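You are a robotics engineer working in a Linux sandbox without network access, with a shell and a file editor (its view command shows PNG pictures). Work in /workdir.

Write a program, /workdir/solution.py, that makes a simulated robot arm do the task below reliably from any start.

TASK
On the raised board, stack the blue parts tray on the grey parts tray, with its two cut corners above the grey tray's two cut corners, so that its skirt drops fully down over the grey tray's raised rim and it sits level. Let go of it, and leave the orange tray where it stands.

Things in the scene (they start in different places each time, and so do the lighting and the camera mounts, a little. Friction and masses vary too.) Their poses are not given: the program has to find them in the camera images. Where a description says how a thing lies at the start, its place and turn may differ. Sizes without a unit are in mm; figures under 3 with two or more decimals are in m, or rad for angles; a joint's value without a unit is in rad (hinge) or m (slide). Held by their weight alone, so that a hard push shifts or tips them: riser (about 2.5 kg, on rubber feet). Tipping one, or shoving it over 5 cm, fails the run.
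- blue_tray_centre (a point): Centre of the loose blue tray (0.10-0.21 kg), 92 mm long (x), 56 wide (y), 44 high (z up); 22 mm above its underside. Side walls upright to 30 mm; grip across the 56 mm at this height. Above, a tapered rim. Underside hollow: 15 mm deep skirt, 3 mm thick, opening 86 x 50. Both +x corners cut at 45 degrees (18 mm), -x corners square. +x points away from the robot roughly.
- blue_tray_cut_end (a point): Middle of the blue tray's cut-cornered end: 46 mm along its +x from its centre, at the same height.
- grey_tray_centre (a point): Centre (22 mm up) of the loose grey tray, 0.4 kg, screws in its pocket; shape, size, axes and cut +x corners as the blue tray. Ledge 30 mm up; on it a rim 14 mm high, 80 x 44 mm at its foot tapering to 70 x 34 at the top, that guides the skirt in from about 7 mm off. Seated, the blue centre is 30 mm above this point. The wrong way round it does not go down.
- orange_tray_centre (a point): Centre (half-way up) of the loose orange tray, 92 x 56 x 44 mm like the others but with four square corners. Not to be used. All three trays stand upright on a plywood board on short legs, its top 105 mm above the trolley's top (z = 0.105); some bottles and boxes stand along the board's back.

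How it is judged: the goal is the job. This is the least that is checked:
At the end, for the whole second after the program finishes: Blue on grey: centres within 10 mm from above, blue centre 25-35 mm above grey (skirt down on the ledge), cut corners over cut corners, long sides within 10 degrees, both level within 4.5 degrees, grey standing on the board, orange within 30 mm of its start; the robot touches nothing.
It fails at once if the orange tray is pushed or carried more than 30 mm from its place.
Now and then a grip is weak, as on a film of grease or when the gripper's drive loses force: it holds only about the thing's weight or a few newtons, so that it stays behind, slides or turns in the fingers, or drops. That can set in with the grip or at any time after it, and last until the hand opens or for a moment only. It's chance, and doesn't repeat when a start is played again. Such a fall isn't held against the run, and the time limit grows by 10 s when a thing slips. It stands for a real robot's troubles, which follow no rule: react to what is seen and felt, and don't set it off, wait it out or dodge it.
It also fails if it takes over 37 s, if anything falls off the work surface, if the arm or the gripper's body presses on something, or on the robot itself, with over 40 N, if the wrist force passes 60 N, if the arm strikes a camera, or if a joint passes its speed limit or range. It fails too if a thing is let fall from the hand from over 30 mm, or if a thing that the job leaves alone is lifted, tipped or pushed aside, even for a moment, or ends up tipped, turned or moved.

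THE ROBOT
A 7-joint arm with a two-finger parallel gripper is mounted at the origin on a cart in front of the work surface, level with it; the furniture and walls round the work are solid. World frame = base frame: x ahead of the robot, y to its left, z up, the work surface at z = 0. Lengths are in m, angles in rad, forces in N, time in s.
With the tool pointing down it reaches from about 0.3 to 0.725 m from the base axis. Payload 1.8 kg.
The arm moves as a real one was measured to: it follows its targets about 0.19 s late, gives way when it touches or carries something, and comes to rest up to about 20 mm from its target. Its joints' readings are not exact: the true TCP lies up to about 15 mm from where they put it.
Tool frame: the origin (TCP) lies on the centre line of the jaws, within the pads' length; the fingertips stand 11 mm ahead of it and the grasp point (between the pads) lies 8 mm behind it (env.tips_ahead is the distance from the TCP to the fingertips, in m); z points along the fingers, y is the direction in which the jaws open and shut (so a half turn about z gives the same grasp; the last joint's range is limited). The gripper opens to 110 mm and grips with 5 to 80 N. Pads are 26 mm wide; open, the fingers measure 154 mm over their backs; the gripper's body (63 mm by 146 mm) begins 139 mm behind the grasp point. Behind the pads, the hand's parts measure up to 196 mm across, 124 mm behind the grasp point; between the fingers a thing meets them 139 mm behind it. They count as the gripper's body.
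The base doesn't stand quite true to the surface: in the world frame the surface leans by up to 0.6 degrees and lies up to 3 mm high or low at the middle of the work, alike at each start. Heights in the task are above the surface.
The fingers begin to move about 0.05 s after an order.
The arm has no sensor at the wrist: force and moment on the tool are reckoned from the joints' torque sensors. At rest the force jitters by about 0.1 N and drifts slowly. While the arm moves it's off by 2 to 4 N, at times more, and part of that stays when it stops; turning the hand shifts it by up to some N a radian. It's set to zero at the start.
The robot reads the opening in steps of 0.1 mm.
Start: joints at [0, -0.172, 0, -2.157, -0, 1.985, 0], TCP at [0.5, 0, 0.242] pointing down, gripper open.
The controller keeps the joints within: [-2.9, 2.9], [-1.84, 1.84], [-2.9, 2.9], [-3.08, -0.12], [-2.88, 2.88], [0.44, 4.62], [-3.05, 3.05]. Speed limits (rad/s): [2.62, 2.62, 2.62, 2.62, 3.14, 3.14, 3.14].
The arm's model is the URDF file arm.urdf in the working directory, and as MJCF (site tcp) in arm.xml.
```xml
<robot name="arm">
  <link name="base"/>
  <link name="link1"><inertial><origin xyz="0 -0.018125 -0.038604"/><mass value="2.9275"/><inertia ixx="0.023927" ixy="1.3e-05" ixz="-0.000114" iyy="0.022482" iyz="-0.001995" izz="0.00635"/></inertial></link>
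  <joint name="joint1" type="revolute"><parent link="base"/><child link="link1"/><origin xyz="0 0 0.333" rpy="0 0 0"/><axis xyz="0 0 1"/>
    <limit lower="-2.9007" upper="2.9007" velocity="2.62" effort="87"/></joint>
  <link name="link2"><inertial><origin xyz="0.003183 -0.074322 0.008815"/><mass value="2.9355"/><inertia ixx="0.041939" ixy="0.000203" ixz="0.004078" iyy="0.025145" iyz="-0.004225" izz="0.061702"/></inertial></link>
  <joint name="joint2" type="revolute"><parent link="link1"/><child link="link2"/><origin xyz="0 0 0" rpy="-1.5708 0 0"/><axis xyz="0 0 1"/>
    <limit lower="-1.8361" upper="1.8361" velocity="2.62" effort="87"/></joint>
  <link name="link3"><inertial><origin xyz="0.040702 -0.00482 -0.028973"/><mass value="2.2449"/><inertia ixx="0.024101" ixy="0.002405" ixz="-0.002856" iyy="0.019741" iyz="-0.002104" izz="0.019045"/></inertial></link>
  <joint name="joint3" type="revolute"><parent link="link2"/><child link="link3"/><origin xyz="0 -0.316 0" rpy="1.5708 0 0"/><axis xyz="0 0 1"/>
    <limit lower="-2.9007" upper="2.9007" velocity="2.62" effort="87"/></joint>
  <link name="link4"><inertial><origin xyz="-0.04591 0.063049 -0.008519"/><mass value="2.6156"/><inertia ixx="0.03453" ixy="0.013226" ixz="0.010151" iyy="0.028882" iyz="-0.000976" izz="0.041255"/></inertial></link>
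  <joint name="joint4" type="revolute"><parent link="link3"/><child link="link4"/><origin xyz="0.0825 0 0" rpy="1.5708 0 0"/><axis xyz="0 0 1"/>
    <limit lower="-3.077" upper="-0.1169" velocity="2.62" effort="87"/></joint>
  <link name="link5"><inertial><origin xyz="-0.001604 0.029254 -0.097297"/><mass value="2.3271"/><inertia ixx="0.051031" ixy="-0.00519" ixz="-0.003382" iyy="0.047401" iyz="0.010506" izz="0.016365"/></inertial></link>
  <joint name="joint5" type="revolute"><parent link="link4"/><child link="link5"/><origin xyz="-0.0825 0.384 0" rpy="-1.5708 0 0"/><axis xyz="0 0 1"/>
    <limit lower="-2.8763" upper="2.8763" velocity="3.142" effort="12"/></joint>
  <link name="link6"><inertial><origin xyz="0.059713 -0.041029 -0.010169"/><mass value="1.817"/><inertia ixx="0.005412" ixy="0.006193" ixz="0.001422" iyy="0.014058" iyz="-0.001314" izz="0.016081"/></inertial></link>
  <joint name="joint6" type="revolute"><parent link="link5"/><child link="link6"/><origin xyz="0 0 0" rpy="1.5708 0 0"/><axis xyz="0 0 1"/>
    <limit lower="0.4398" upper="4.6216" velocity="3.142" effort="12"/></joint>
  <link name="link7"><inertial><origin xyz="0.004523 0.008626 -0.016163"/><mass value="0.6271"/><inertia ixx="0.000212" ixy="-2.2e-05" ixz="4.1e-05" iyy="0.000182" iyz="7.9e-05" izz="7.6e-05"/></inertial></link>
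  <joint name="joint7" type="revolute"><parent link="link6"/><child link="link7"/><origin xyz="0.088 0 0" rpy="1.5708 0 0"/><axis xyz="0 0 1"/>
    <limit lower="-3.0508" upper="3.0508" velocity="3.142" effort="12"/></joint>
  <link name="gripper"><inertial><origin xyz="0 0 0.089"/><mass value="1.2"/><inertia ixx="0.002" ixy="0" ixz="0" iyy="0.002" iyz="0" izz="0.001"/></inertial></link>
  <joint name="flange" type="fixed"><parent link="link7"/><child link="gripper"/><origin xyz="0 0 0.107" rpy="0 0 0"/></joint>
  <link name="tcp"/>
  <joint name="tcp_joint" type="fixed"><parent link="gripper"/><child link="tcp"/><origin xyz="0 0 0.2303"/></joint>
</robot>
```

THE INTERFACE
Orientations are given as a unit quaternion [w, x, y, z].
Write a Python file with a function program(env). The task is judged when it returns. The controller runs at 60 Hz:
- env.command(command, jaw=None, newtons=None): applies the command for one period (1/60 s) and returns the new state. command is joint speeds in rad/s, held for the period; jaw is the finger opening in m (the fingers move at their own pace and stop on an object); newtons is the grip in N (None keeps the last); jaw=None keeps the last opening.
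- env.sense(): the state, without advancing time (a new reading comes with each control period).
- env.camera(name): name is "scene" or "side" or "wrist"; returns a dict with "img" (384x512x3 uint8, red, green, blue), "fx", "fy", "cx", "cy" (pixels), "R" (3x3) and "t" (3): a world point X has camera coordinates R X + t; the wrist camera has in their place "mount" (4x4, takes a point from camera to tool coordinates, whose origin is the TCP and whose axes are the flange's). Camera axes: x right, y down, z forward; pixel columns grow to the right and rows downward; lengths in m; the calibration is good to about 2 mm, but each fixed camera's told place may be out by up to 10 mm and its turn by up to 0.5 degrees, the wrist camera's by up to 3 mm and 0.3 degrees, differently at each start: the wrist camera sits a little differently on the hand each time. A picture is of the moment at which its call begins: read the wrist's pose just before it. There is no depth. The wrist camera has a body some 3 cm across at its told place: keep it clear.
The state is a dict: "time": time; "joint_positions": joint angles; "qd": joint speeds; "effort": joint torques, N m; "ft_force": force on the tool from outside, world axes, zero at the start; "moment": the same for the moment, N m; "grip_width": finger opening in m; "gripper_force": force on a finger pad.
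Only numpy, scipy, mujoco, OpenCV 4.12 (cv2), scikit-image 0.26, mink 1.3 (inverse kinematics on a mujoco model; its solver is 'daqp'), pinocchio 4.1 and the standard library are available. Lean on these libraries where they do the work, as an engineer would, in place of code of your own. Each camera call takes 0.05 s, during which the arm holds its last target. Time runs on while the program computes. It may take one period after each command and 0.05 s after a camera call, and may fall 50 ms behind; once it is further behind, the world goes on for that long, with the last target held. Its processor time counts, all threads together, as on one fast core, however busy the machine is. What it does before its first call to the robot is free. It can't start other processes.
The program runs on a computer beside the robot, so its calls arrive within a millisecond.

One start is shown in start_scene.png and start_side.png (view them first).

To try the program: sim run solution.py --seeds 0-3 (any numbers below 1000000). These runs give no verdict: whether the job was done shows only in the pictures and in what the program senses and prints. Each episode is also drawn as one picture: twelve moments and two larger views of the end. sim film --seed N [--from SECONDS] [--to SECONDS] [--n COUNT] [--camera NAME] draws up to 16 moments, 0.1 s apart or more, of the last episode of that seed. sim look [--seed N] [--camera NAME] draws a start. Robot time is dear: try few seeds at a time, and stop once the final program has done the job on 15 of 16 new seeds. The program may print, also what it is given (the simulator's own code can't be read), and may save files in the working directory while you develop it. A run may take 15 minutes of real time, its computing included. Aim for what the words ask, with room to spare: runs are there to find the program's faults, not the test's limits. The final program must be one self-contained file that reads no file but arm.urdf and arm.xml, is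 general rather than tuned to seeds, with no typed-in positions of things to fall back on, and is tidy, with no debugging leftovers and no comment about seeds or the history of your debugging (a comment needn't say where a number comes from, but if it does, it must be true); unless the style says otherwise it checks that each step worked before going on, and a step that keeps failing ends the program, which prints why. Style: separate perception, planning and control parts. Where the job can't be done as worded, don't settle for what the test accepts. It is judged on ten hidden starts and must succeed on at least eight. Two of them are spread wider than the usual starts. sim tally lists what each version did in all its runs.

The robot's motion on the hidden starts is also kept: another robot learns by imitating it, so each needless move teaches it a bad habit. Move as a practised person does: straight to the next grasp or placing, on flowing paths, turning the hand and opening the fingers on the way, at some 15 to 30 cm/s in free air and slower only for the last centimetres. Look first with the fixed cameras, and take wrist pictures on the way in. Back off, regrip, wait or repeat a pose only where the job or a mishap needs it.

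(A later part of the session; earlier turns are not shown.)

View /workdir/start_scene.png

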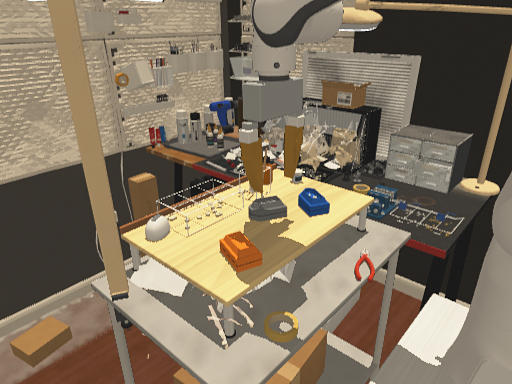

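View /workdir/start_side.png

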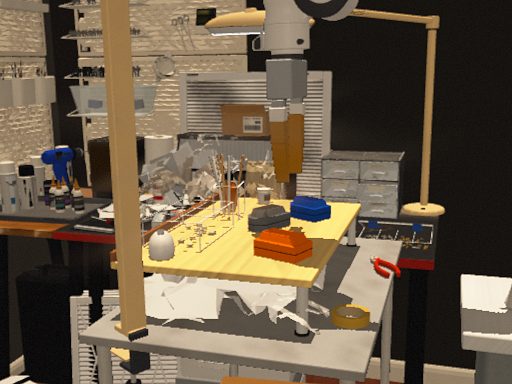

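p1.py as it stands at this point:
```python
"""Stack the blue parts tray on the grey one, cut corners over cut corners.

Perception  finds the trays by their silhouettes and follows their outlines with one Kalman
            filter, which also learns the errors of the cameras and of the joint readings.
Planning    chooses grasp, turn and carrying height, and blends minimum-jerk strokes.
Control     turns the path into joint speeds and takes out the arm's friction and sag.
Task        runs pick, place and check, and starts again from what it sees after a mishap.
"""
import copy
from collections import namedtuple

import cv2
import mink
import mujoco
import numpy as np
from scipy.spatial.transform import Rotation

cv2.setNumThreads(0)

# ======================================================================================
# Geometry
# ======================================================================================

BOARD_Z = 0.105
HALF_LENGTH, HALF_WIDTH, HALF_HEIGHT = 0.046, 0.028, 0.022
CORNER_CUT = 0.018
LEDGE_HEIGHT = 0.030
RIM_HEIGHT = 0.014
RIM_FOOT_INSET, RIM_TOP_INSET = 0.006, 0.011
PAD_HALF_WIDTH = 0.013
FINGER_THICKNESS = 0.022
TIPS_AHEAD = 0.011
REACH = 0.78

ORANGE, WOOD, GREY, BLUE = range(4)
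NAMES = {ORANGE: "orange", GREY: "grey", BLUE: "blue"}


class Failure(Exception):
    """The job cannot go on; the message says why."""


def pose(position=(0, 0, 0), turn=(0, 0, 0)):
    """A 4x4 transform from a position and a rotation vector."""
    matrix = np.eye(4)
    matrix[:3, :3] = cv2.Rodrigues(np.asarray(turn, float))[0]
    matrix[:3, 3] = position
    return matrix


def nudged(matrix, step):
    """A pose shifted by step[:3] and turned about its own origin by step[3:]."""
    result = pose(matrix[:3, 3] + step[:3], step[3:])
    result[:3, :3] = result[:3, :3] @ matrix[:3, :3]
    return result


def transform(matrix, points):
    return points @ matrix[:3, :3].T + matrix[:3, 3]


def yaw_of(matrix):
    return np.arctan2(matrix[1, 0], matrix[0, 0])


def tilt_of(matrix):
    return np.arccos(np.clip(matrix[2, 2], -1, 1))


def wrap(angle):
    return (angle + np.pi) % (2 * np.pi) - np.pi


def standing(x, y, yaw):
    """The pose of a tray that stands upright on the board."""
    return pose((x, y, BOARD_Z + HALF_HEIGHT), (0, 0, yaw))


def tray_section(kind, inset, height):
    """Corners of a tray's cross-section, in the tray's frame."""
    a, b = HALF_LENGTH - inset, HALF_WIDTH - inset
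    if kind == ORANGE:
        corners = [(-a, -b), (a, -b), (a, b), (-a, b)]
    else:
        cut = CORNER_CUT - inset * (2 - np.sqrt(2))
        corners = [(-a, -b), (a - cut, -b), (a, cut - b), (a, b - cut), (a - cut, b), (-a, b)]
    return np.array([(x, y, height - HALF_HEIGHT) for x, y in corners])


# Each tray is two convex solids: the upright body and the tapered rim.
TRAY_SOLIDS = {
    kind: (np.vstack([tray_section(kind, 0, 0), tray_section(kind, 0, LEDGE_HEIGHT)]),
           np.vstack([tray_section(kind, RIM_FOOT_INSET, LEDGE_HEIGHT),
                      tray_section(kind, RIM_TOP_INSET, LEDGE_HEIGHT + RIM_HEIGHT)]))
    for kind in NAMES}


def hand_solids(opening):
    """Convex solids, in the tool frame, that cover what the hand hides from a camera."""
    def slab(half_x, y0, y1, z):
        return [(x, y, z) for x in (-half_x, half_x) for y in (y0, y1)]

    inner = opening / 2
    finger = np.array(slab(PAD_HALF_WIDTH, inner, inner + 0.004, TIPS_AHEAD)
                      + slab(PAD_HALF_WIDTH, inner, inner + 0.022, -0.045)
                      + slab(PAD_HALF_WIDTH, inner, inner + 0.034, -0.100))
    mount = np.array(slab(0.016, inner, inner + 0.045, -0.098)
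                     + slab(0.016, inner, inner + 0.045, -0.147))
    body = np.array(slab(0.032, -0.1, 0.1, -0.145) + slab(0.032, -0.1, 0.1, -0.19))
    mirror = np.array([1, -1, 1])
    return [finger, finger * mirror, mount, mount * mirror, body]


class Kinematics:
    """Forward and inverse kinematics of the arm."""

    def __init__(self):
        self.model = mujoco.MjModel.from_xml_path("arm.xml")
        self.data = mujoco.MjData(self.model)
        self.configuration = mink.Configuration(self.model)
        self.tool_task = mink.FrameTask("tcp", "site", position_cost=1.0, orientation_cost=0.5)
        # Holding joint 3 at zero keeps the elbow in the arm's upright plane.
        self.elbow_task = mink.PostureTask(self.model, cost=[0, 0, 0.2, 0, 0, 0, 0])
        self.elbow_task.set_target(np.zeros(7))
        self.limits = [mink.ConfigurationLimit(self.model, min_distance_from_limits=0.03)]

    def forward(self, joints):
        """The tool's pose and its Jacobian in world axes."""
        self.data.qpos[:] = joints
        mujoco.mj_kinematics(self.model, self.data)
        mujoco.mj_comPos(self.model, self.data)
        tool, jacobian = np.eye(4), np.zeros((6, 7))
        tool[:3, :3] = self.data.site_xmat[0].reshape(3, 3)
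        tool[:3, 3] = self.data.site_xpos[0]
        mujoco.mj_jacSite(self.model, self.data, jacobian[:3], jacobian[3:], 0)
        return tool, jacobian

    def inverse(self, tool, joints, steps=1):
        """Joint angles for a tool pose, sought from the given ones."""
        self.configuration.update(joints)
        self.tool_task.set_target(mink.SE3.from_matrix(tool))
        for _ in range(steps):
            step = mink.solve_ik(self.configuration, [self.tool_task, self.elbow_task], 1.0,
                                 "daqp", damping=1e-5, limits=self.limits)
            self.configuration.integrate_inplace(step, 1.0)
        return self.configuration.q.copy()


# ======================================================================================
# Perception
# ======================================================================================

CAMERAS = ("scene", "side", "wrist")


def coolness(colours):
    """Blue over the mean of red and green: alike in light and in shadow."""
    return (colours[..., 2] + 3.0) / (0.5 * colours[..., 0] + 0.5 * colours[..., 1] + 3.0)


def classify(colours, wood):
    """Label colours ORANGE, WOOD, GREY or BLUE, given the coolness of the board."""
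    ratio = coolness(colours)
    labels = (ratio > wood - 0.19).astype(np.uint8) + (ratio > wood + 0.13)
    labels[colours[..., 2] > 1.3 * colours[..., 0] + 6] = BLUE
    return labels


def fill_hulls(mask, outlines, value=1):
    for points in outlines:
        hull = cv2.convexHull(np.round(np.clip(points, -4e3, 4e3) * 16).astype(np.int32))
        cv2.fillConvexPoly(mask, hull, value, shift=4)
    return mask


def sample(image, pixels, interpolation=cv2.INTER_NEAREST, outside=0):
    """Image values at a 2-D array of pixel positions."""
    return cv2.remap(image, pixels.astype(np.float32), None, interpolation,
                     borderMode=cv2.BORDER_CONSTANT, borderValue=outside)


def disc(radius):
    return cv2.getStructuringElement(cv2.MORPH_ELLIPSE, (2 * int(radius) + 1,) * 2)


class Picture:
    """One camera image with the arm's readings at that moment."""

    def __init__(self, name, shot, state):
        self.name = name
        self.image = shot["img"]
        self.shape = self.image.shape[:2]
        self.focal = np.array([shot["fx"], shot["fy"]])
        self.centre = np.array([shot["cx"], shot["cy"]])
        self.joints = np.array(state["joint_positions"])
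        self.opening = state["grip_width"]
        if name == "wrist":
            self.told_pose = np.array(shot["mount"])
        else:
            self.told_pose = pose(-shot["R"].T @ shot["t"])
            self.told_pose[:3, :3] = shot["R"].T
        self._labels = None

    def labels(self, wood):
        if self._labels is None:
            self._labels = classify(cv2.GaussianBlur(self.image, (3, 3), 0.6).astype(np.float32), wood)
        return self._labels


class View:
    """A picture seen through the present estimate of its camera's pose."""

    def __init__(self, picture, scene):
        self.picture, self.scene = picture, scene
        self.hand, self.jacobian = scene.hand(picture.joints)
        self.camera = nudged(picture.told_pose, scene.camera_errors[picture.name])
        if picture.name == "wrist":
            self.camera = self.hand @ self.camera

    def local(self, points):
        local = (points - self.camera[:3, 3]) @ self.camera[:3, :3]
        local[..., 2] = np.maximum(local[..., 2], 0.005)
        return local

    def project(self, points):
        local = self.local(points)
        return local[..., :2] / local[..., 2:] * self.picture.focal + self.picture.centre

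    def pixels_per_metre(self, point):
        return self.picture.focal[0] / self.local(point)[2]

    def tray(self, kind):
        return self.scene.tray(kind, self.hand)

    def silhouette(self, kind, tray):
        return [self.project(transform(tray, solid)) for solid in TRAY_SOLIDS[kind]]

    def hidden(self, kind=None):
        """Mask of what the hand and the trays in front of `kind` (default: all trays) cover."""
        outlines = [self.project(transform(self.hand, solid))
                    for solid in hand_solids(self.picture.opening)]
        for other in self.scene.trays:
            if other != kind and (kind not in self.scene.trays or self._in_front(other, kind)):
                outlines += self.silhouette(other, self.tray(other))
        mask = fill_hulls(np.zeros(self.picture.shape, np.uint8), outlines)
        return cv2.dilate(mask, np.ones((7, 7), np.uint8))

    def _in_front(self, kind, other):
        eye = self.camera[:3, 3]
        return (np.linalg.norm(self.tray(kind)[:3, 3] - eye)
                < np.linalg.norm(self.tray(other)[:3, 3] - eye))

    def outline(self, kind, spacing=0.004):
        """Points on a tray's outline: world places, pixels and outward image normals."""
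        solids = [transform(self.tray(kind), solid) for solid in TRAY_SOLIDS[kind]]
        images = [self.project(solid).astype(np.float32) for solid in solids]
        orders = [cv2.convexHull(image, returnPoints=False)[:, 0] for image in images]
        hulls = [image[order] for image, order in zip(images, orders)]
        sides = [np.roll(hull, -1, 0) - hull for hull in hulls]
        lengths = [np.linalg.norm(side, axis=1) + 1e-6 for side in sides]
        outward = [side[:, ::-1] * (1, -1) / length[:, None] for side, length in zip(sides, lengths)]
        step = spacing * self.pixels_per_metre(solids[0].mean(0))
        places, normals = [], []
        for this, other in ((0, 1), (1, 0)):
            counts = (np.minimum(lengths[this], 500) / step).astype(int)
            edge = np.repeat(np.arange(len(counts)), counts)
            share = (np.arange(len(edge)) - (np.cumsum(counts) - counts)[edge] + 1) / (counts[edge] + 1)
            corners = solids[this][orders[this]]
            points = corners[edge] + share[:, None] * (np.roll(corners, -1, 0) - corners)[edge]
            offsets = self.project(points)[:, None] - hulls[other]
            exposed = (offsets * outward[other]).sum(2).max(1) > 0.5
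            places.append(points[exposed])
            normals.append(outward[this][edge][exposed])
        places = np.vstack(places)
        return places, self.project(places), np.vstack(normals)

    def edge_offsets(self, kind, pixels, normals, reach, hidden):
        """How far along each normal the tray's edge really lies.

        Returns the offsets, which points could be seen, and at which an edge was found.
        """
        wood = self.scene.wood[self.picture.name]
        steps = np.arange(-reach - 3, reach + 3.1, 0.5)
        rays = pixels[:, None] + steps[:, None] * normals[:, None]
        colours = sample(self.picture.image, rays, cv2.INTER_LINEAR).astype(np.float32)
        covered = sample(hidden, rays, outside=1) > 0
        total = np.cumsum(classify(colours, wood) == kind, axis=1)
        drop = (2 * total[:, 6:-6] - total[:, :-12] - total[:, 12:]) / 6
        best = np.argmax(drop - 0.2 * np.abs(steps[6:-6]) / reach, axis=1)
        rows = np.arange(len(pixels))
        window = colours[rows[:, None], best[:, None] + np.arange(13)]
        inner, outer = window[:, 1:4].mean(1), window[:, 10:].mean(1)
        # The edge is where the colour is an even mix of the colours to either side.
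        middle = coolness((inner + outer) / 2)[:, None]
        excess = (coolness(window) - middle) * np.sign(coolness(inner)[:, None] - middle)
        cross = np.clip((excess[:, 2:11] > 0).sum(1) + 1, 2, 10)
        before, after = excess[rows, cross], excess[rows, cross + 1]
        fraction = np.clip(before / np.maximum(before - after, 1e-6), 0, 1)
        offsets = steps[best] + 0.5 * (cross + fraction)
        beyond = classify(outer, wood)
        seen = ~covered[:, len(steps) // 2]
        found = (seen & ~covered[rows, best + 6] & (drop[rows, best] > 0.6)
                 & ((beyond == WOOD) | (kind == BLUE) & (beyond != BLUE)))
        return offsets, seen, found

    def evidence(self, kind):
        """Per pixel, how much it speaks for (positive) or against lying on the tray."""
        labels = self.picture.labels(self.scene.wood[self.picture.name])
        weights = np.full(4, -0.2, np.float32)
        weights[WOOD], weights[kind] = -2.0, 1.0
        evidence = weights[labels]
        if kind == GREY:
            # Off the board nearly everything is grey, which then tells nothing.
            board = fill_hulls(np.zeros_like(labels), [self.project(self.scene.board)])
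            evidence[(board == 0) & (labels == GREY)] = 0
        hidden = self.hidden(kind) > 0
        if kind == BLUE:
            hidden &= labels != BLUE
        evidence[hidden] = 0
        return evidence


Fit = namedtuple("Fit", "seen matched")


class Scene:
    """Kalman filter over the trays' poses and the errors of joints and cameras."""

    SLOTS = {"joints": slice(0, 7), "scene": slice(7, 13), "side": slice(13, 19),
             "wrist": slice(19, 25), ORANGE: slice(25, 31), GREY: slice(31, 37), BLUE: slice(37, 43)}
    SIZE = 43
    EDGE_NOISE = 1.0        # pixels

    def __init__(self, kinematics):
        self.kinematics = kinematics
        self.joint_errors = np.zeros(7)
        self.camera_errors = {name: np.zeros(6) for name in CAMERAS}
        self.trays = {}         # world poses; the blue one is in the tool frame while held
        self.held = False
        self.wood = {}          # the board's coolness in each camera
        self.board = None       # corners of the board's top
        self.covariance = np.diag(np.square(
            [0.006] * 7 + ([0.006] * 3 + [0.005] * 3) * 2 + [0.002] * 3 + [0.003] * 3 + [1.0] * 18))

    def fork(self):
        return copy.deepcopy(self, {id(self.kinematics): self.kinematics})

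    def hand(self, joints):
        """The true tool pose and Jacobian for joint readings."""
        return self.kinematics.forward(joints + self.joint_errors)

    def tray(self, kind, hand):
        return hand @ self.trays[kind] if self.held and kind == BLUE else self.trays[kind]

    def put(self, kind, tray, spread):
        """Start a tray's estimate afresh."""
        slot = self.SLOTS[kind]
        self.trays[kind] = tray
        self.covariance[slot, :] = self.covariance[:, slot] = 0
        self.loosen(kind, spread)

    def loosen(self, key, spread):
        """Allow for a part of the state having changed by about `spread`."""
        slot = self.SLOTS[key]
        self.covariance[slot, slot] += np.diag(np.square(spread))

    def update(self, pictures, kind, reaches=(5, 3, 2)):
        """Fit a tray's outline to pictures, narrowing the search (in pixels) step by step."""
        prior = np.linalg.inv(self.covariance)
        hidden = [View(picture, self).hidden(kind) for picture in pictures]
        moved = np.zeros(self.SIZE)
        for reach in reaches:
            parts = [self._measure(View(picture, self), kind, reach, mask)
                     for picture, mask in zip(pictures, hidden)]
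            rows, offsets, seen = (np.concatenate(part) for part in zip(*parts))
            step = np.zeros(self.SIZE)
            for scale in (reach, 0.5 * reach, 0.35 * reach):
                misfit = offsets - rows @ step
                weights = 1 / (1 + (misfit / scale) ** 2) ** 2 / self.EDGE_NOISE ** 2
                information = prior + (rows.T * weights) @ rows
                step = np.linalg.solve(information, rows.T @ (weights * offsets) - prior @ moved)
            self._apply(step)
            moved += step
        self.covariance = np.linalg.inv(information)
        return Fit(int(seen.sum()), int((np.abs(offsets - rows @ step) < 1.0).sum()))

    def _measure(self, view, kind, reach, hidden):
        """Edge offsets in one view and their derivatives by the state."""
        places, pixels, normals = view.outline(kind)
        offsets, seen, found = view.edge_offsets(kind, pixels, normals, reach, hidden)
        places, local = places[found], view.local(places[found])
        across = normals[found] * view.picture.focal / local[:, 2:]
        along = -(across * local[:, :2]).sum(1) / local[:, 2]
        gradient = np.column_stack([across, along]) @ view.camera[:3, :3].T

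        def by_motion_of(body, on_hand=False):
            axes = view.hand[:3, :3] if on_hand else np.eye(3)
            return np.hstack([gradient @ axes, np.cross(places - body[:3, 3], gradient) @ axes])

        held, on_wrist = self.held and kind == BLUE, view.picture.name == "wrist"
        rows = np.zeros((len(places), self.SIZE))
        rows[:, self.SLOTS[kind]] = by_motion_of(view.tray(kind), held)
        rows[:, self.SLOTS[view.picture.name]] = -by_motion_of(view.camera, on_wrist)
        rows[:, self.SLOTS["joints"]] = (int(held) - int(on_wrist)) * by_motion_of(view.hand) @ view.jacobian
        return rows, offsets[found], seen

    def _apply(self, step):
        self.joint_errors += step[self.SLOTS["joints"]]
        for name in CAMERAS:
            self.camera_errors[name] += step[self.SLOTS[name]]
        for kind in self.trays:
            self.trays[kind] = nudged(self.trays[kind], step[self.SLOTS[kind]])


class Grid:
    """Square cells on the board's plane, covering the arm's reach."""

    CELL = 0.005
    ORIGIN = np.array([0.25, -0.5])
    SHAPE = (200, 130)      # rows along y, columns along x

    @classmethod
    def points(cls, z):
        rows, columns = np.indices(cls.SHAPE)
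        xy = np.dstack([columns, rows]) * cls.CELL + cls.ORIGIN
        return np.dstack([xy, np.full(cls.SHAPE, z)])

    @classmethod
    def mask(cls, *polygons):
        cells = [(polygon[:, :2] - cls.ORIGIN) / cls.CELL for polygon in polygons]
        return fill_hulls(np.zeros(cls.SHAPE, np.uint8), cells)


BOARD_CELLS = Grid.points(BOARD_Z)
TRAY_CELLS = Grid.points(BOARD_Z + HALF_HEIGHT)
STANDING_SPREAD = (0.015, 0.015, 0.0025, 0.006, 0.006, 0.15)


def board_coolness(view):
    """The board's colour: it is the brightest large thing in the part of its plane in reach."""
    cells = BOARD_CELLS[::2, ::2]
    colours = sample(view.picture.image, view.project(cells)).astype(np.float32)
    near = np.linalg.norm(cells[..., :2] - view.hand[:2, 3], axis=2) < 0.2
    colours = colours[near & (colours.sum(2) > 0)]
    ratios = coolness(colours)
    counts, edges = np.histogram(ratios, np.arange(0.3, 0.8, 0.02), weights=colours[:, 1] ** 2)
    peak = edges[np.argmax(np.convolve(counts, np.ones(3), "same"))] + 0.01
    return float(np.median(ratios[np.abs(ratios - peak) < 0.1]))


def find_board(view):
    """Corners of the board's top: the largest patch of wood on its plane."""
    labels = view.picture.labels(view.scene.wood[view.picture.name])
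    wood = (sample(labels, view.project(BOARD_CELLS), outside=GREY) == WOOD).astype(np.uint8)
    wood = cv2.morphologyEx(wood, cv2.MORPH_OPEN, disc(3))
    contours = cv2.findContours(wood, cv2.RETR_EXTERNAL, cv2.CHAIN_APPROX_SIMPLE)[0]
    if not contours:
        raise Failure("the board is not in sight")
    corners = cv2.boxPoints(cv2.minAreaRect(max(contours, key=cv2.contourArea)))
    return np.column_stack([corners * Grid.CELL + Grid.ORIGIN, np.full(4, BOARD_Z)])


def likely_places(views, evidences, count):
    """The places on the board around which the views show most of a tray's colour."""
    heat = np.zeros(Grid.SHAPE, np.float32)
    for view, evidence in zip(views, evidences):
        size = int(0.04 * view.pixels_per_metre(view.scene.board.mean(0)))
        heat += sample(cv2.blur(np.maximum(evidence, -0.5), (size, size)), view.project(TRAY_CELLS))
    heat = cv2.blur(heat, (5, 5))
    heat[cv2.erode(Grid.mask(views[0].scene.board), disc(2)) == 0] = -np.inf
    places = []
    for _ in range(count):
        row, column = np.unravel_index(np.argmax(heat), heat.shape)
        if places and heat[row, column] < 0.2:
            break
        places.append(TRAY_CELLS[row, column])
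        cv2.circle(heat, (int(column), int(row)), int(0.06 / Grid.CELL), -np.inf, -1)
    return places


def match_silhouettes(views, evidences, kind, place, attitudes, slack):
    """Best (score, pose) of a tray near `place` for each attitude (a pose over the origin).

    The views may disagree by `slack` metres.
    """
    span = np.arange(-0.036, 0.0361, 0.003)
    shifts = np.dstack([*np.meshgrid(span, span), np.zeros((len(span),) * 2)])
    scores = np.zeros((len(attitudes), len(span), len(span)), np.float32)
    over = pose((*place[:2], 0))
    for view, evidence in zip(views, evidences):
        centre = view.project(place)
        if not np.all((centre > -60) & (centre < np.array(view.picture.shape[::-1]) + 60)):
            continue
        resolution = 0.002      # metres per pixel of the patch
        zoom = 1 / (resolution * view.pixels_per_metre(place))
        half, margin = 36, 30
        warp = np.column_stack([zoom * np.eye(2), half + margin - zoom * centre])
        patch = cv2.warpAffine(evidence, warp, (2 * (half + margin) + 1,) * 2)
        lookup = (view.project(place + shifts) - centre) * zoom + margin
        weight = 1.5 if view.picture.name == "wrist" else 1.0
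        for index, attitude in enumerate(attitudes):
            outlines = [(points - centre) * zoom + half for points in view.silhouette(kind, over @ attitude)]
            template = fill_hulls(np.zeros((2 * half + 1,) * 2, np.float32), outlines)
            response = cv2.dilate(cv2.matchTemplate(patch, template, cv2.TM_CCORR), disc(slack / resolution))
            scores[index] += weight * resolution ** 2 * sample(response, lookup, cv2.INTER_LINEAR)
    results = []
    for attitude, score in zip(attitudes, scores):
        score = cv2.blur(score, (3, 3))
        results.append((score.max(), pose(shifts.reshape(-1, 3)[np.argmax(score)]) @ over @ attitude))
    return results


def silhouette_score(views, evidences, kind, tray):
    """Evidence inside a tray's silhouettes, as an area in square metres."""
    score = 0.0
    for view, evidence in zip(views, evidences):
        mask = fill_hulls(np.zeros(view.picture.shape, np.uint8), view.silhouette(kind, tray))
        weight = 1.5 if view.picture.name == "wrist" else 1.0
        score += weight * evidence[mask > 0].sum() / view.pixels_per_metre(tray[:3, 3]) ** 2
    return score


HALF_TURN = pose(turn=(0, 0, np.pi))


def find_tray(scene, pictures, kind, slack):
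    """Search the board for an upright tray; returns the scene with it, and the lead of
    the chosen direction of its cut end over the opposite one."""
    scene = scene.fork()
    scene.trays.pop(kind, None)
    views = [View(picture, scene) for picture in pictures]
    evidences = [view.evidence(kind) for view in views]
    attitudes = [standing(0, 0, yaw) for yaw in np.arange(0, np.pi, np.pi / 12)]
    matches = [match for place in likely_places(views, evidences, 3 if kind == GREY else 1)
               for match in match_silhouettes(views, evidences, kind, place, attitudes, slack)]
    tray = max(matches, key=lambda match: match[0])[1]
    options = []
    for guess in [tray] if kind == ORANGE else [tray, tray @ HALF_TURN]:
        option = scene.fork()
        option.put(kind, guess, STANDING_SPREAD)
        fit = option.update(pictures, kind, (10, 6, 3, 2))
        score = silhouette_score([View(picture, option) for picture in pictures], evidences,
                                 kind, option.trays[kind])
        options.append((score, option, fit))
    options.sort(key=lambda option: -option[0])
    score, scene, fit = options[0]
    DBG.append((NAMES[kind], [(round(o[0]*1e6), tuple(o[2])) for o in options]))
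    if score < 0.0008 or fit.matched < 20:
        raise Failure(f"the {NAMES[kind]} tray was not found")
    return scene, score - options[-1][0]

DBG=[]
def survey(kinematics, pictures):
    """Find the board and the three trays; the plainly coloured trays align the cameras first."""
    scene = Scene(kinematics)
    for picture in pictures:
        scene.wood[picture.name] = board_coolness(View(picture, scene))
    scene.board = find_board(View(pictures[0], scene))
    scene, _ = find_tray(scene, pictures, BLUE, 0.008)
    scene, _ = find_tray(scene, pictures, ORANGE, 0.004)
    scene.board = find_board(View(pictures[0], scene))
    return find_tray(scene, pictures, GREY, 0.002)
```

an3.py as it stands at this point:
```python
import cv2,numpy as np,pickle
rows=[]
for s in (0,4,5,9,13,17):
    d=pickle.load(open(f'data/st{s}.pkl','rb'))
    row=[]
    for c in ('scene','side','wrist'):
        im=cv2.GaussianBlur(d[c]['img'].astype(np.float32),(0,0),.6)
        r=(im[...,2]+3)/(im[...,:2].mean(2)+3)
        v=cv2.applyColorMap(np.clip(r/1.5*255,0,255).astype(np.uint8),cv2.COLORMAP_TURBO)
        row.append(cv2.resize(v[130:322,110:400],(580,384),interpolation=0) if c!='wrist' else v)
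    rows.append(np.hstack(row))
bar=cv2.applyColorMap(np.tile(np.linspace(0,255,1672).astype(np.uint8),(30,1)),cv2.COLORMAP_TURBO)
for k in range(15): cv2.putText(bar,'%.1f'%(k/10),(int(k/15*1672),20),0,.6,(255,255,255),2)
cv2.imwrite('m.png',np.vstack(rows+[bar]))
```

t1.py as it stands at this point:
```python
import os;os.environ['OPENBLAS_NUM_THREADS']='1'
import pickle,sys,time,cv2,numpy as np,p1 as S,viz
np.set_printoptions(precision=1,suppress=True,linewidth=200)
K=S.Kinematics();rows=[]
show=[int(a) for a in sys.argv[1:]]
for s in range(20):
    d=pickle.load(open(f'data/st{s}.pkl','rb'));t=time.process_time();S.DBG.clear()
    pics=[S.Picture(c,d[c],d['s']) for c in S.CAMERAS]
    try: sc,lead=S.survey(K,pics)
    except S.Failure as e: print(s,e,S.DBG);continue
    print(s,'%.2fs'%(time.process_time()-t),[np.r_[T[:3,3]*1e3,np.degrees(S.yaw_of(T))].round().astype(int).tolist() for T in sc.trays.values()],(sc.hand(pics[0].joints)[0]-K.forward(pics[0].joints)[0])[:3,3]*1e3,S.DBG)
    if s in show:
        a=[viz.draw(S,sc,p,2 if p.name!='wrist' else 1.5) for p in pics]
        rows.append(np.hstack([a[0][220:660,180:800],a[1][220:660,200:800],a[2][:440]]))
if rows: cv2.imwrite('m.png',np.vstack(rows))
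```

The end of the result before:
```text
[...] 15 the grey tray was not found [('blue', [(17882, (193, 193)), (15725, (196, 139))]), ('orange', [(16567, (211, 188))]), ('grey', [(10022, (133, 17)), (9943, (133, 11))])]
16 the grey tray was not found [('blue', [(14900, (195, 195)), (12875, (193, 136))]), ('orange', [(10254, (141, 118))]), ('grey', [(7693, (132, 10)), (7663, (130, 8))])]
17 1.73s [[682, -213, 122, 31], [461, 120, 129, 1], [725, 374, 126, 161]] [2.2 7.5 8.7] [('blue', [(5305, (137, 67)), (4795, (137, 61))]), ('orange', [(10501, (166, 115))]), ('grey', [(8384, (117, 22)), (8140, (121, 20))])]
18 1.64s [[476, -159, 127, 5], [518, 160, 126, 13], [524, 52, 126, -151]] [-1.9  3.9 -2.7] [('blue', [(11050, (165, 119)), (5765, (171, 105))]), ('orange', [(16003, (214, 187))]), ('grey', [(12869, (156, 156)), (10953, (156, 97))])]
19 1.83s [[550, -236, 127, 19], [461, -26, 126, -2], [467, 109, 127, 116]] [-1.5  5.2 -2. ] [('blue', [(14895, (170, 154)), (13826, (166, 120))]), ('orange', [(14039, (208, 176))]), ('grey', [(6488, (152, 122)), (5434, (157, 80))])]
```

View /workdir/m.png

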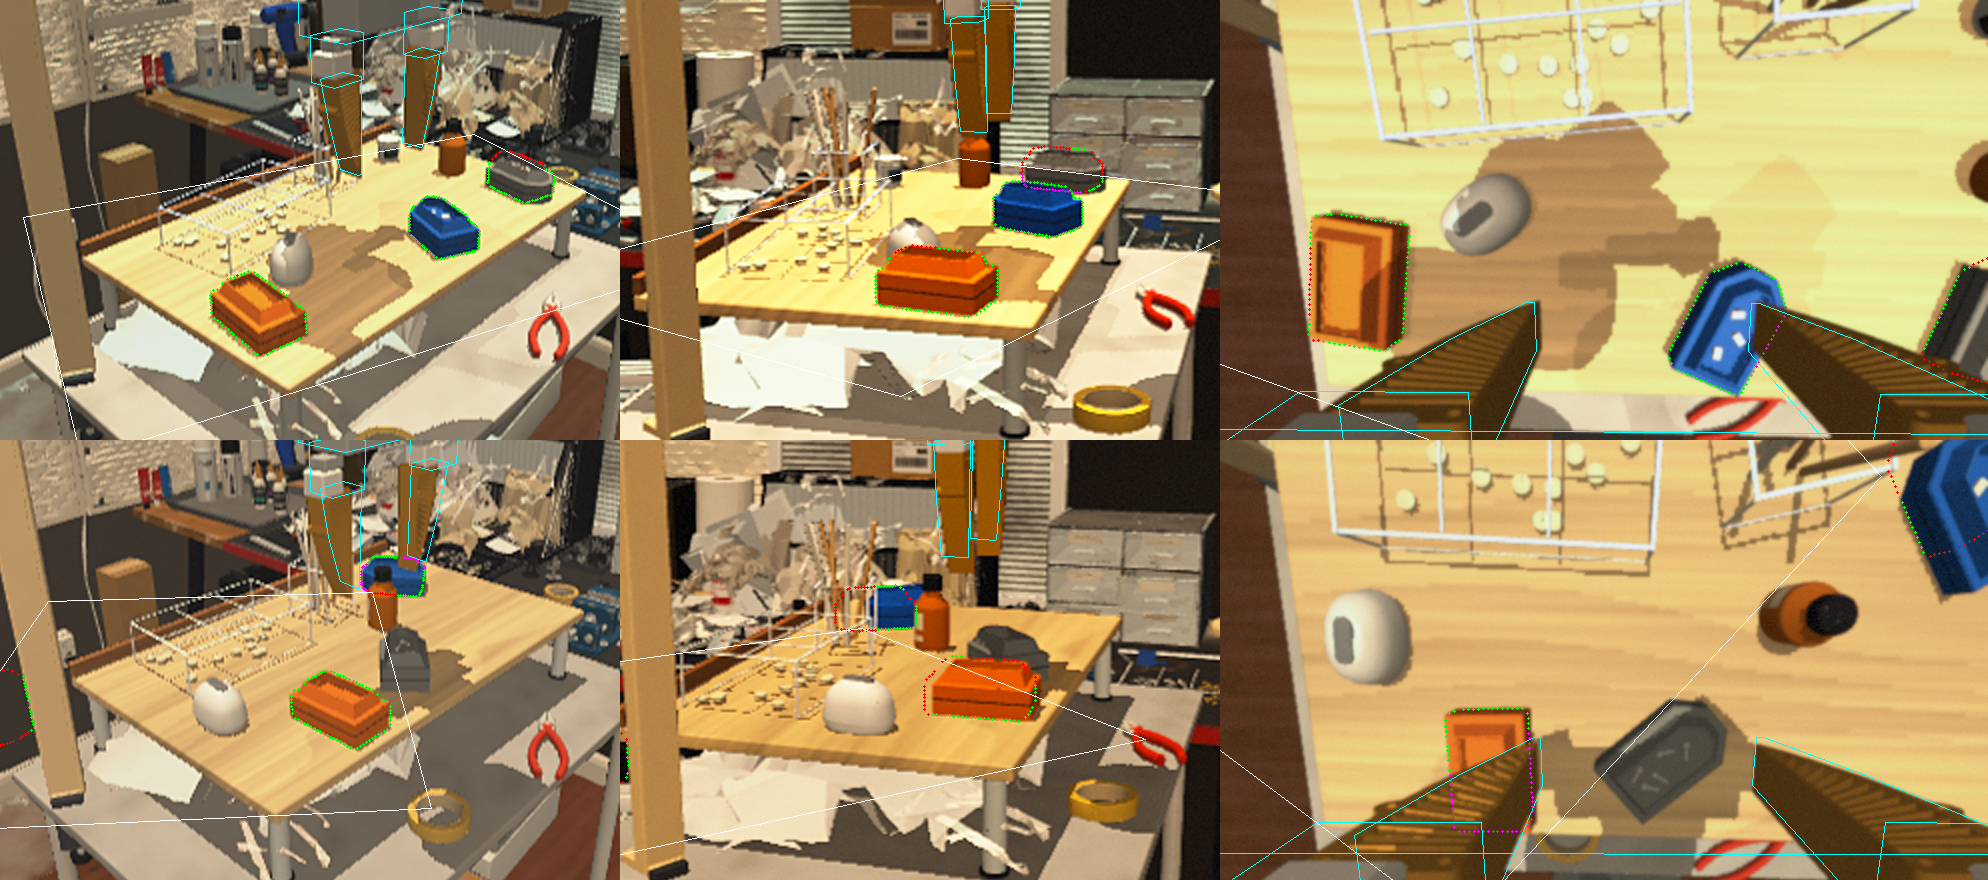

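```bash
cd /workdir; python - <<'E'
s=open('p1.py').read()
a=s.index('def find_board');b=s.index('def likely_places')
s=s[:a]+'''def find_board(views):
    """Corners of the board's top: the largest patch of its plane that no view finds to be
    anything but wood or something warmer that stands on it."""
    wood = np.ones(Grid.SHAPE, np.uint8)
    for view in views:
        labels = view.picture.labels(view.scene.wood[view.picture.name])
        seen = (sample(labels, view.project(BOARD_CELLS), outside=GREY) == WOOD).astype(np.uint8)
        wood &= cv2.morphologyEx(seen, cv2.MORPH_CLOSE, disc(2))
    wood = cv2.morphologyEx(wood, cv2.MORPH_OPEN, disc(3))
    contours = cv2.findContours(wood, cv2.RETR_EXTERNAL, cv2.CHAIN_APPROX_SIMPLE)[0]
    if not contours:
        raise Failure("the board is not in sight")
    largest = max(cv2.contourArea(contour) for contour in contours)
    patches = [contour for contour in contours if cv2.contourArea(contour) > 0.05 * largest]
    DBG.append(wood)
    corners = cv2.boxPoints(cv2.minAreaRect(np.vstack(patches)))
    return np.column_stack([corners * Grid.CELL + Grid.ORIGIN, np.full(4, BOARD_Z)])


'''+s[b:]
s=s.replace("find_board(View(pictures[0], scene))","find_board([View(picture, scene) for picture in pictures[:2]])")
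open('p1.py','w').write(s)
E
cat > t2.py <<'E'
import pickle,cv2,numpy as np,p1 as S,cProfile,pstats
K=S.Kinematics();ims=[]
for s in range(20):
    d=pickle.load(open(f'data/st{s}.pkl','rb'))
    pics=[S.Picture(c,d[c],d['s']) for c in S.CAMERAS]
    sc=S.Scene(K)
    for p in pics: sc.wood[p.name]=S.board_coolness(S.View(p,sc))
    vs=[S.View(p,sc) for p in pics]
    im=np.dstack([(S.sample(v.picture.labels(sc.wood[v.picture.name]),v.project(S.BOARD_CELLS),outside=2)==1)*120 for v in vs]).astype(np.uint8)
    b=S.find_board(vs[:2]); im[S.DBG[-1]>0]+=100
    cv2.polylines(im,[((b[:,:2]-S.Grid.ORIGIN)/.005).astype(np.int32)],True,(0,255,255))
    ims.append(cv2.resize(im,None,fx=2,fy=2,interpolation=0))
cv2.imwrite('m.png',np.vstack([np.hstack(ims[i:i+7]) for i in (0,7,13)]))
cProfile.run('S.survey(K,pics)','prof');pstats.Stats('prof').sort_stats('tottime').print_stats(14)
E
python t2.py
```

View /workdir/m.png

```text
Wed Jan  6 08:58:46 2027    prof

         54786 function calls (54506 primitive calls) in 1.768 seconds

   Ordered by: internal time
   List reduced from 246 to 14 due to restriction <14>

   ncalls  tottime  percall  cumtime  percall filename:lineno(function)
      180    1.317    0.007    1.317    0.007 {matchTemplate}
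      881    0.032    0.000    0.058    0.000 /workdir/p1.py:225(project)
     1040    0.030    0.000    0.030    0.000 /workdir/p1.py:220(local)
        5    0.029    0.006    1.446    0.289 /workdir/p1.py:488(match_silhouettes)
       60    0.023    0.000    0.055    0.001 /workdir/p1.py:277(edge_offsets)
       60    0.022    0.000    0.064    0.001 /workdir/p1.py:253(outline)
      204    0.020    0.000    0.020    0.000 {dilate}
      316    0.018    0.000    0.018    0.000 {remap}
        9    0.015    0.002    0.025    0.003 /workdir/p1.py:306(evidence)
      247    0.014    0.000    0.014    0.000 {Rodrigues}
      652    0.011    0.000    0.011    0.000 /workdir/p1.py:58(transform)
      784    0.010    0.000    0.010    0.000 {method 'reduce' of 'numpy.ufunc' objects}
       72    0.010    0.000    0.010    0.000 {blur}
     1711    0.010    0.000    0.010    0.000 {method 'astype' of 'numpy.ndarray' objects}
```

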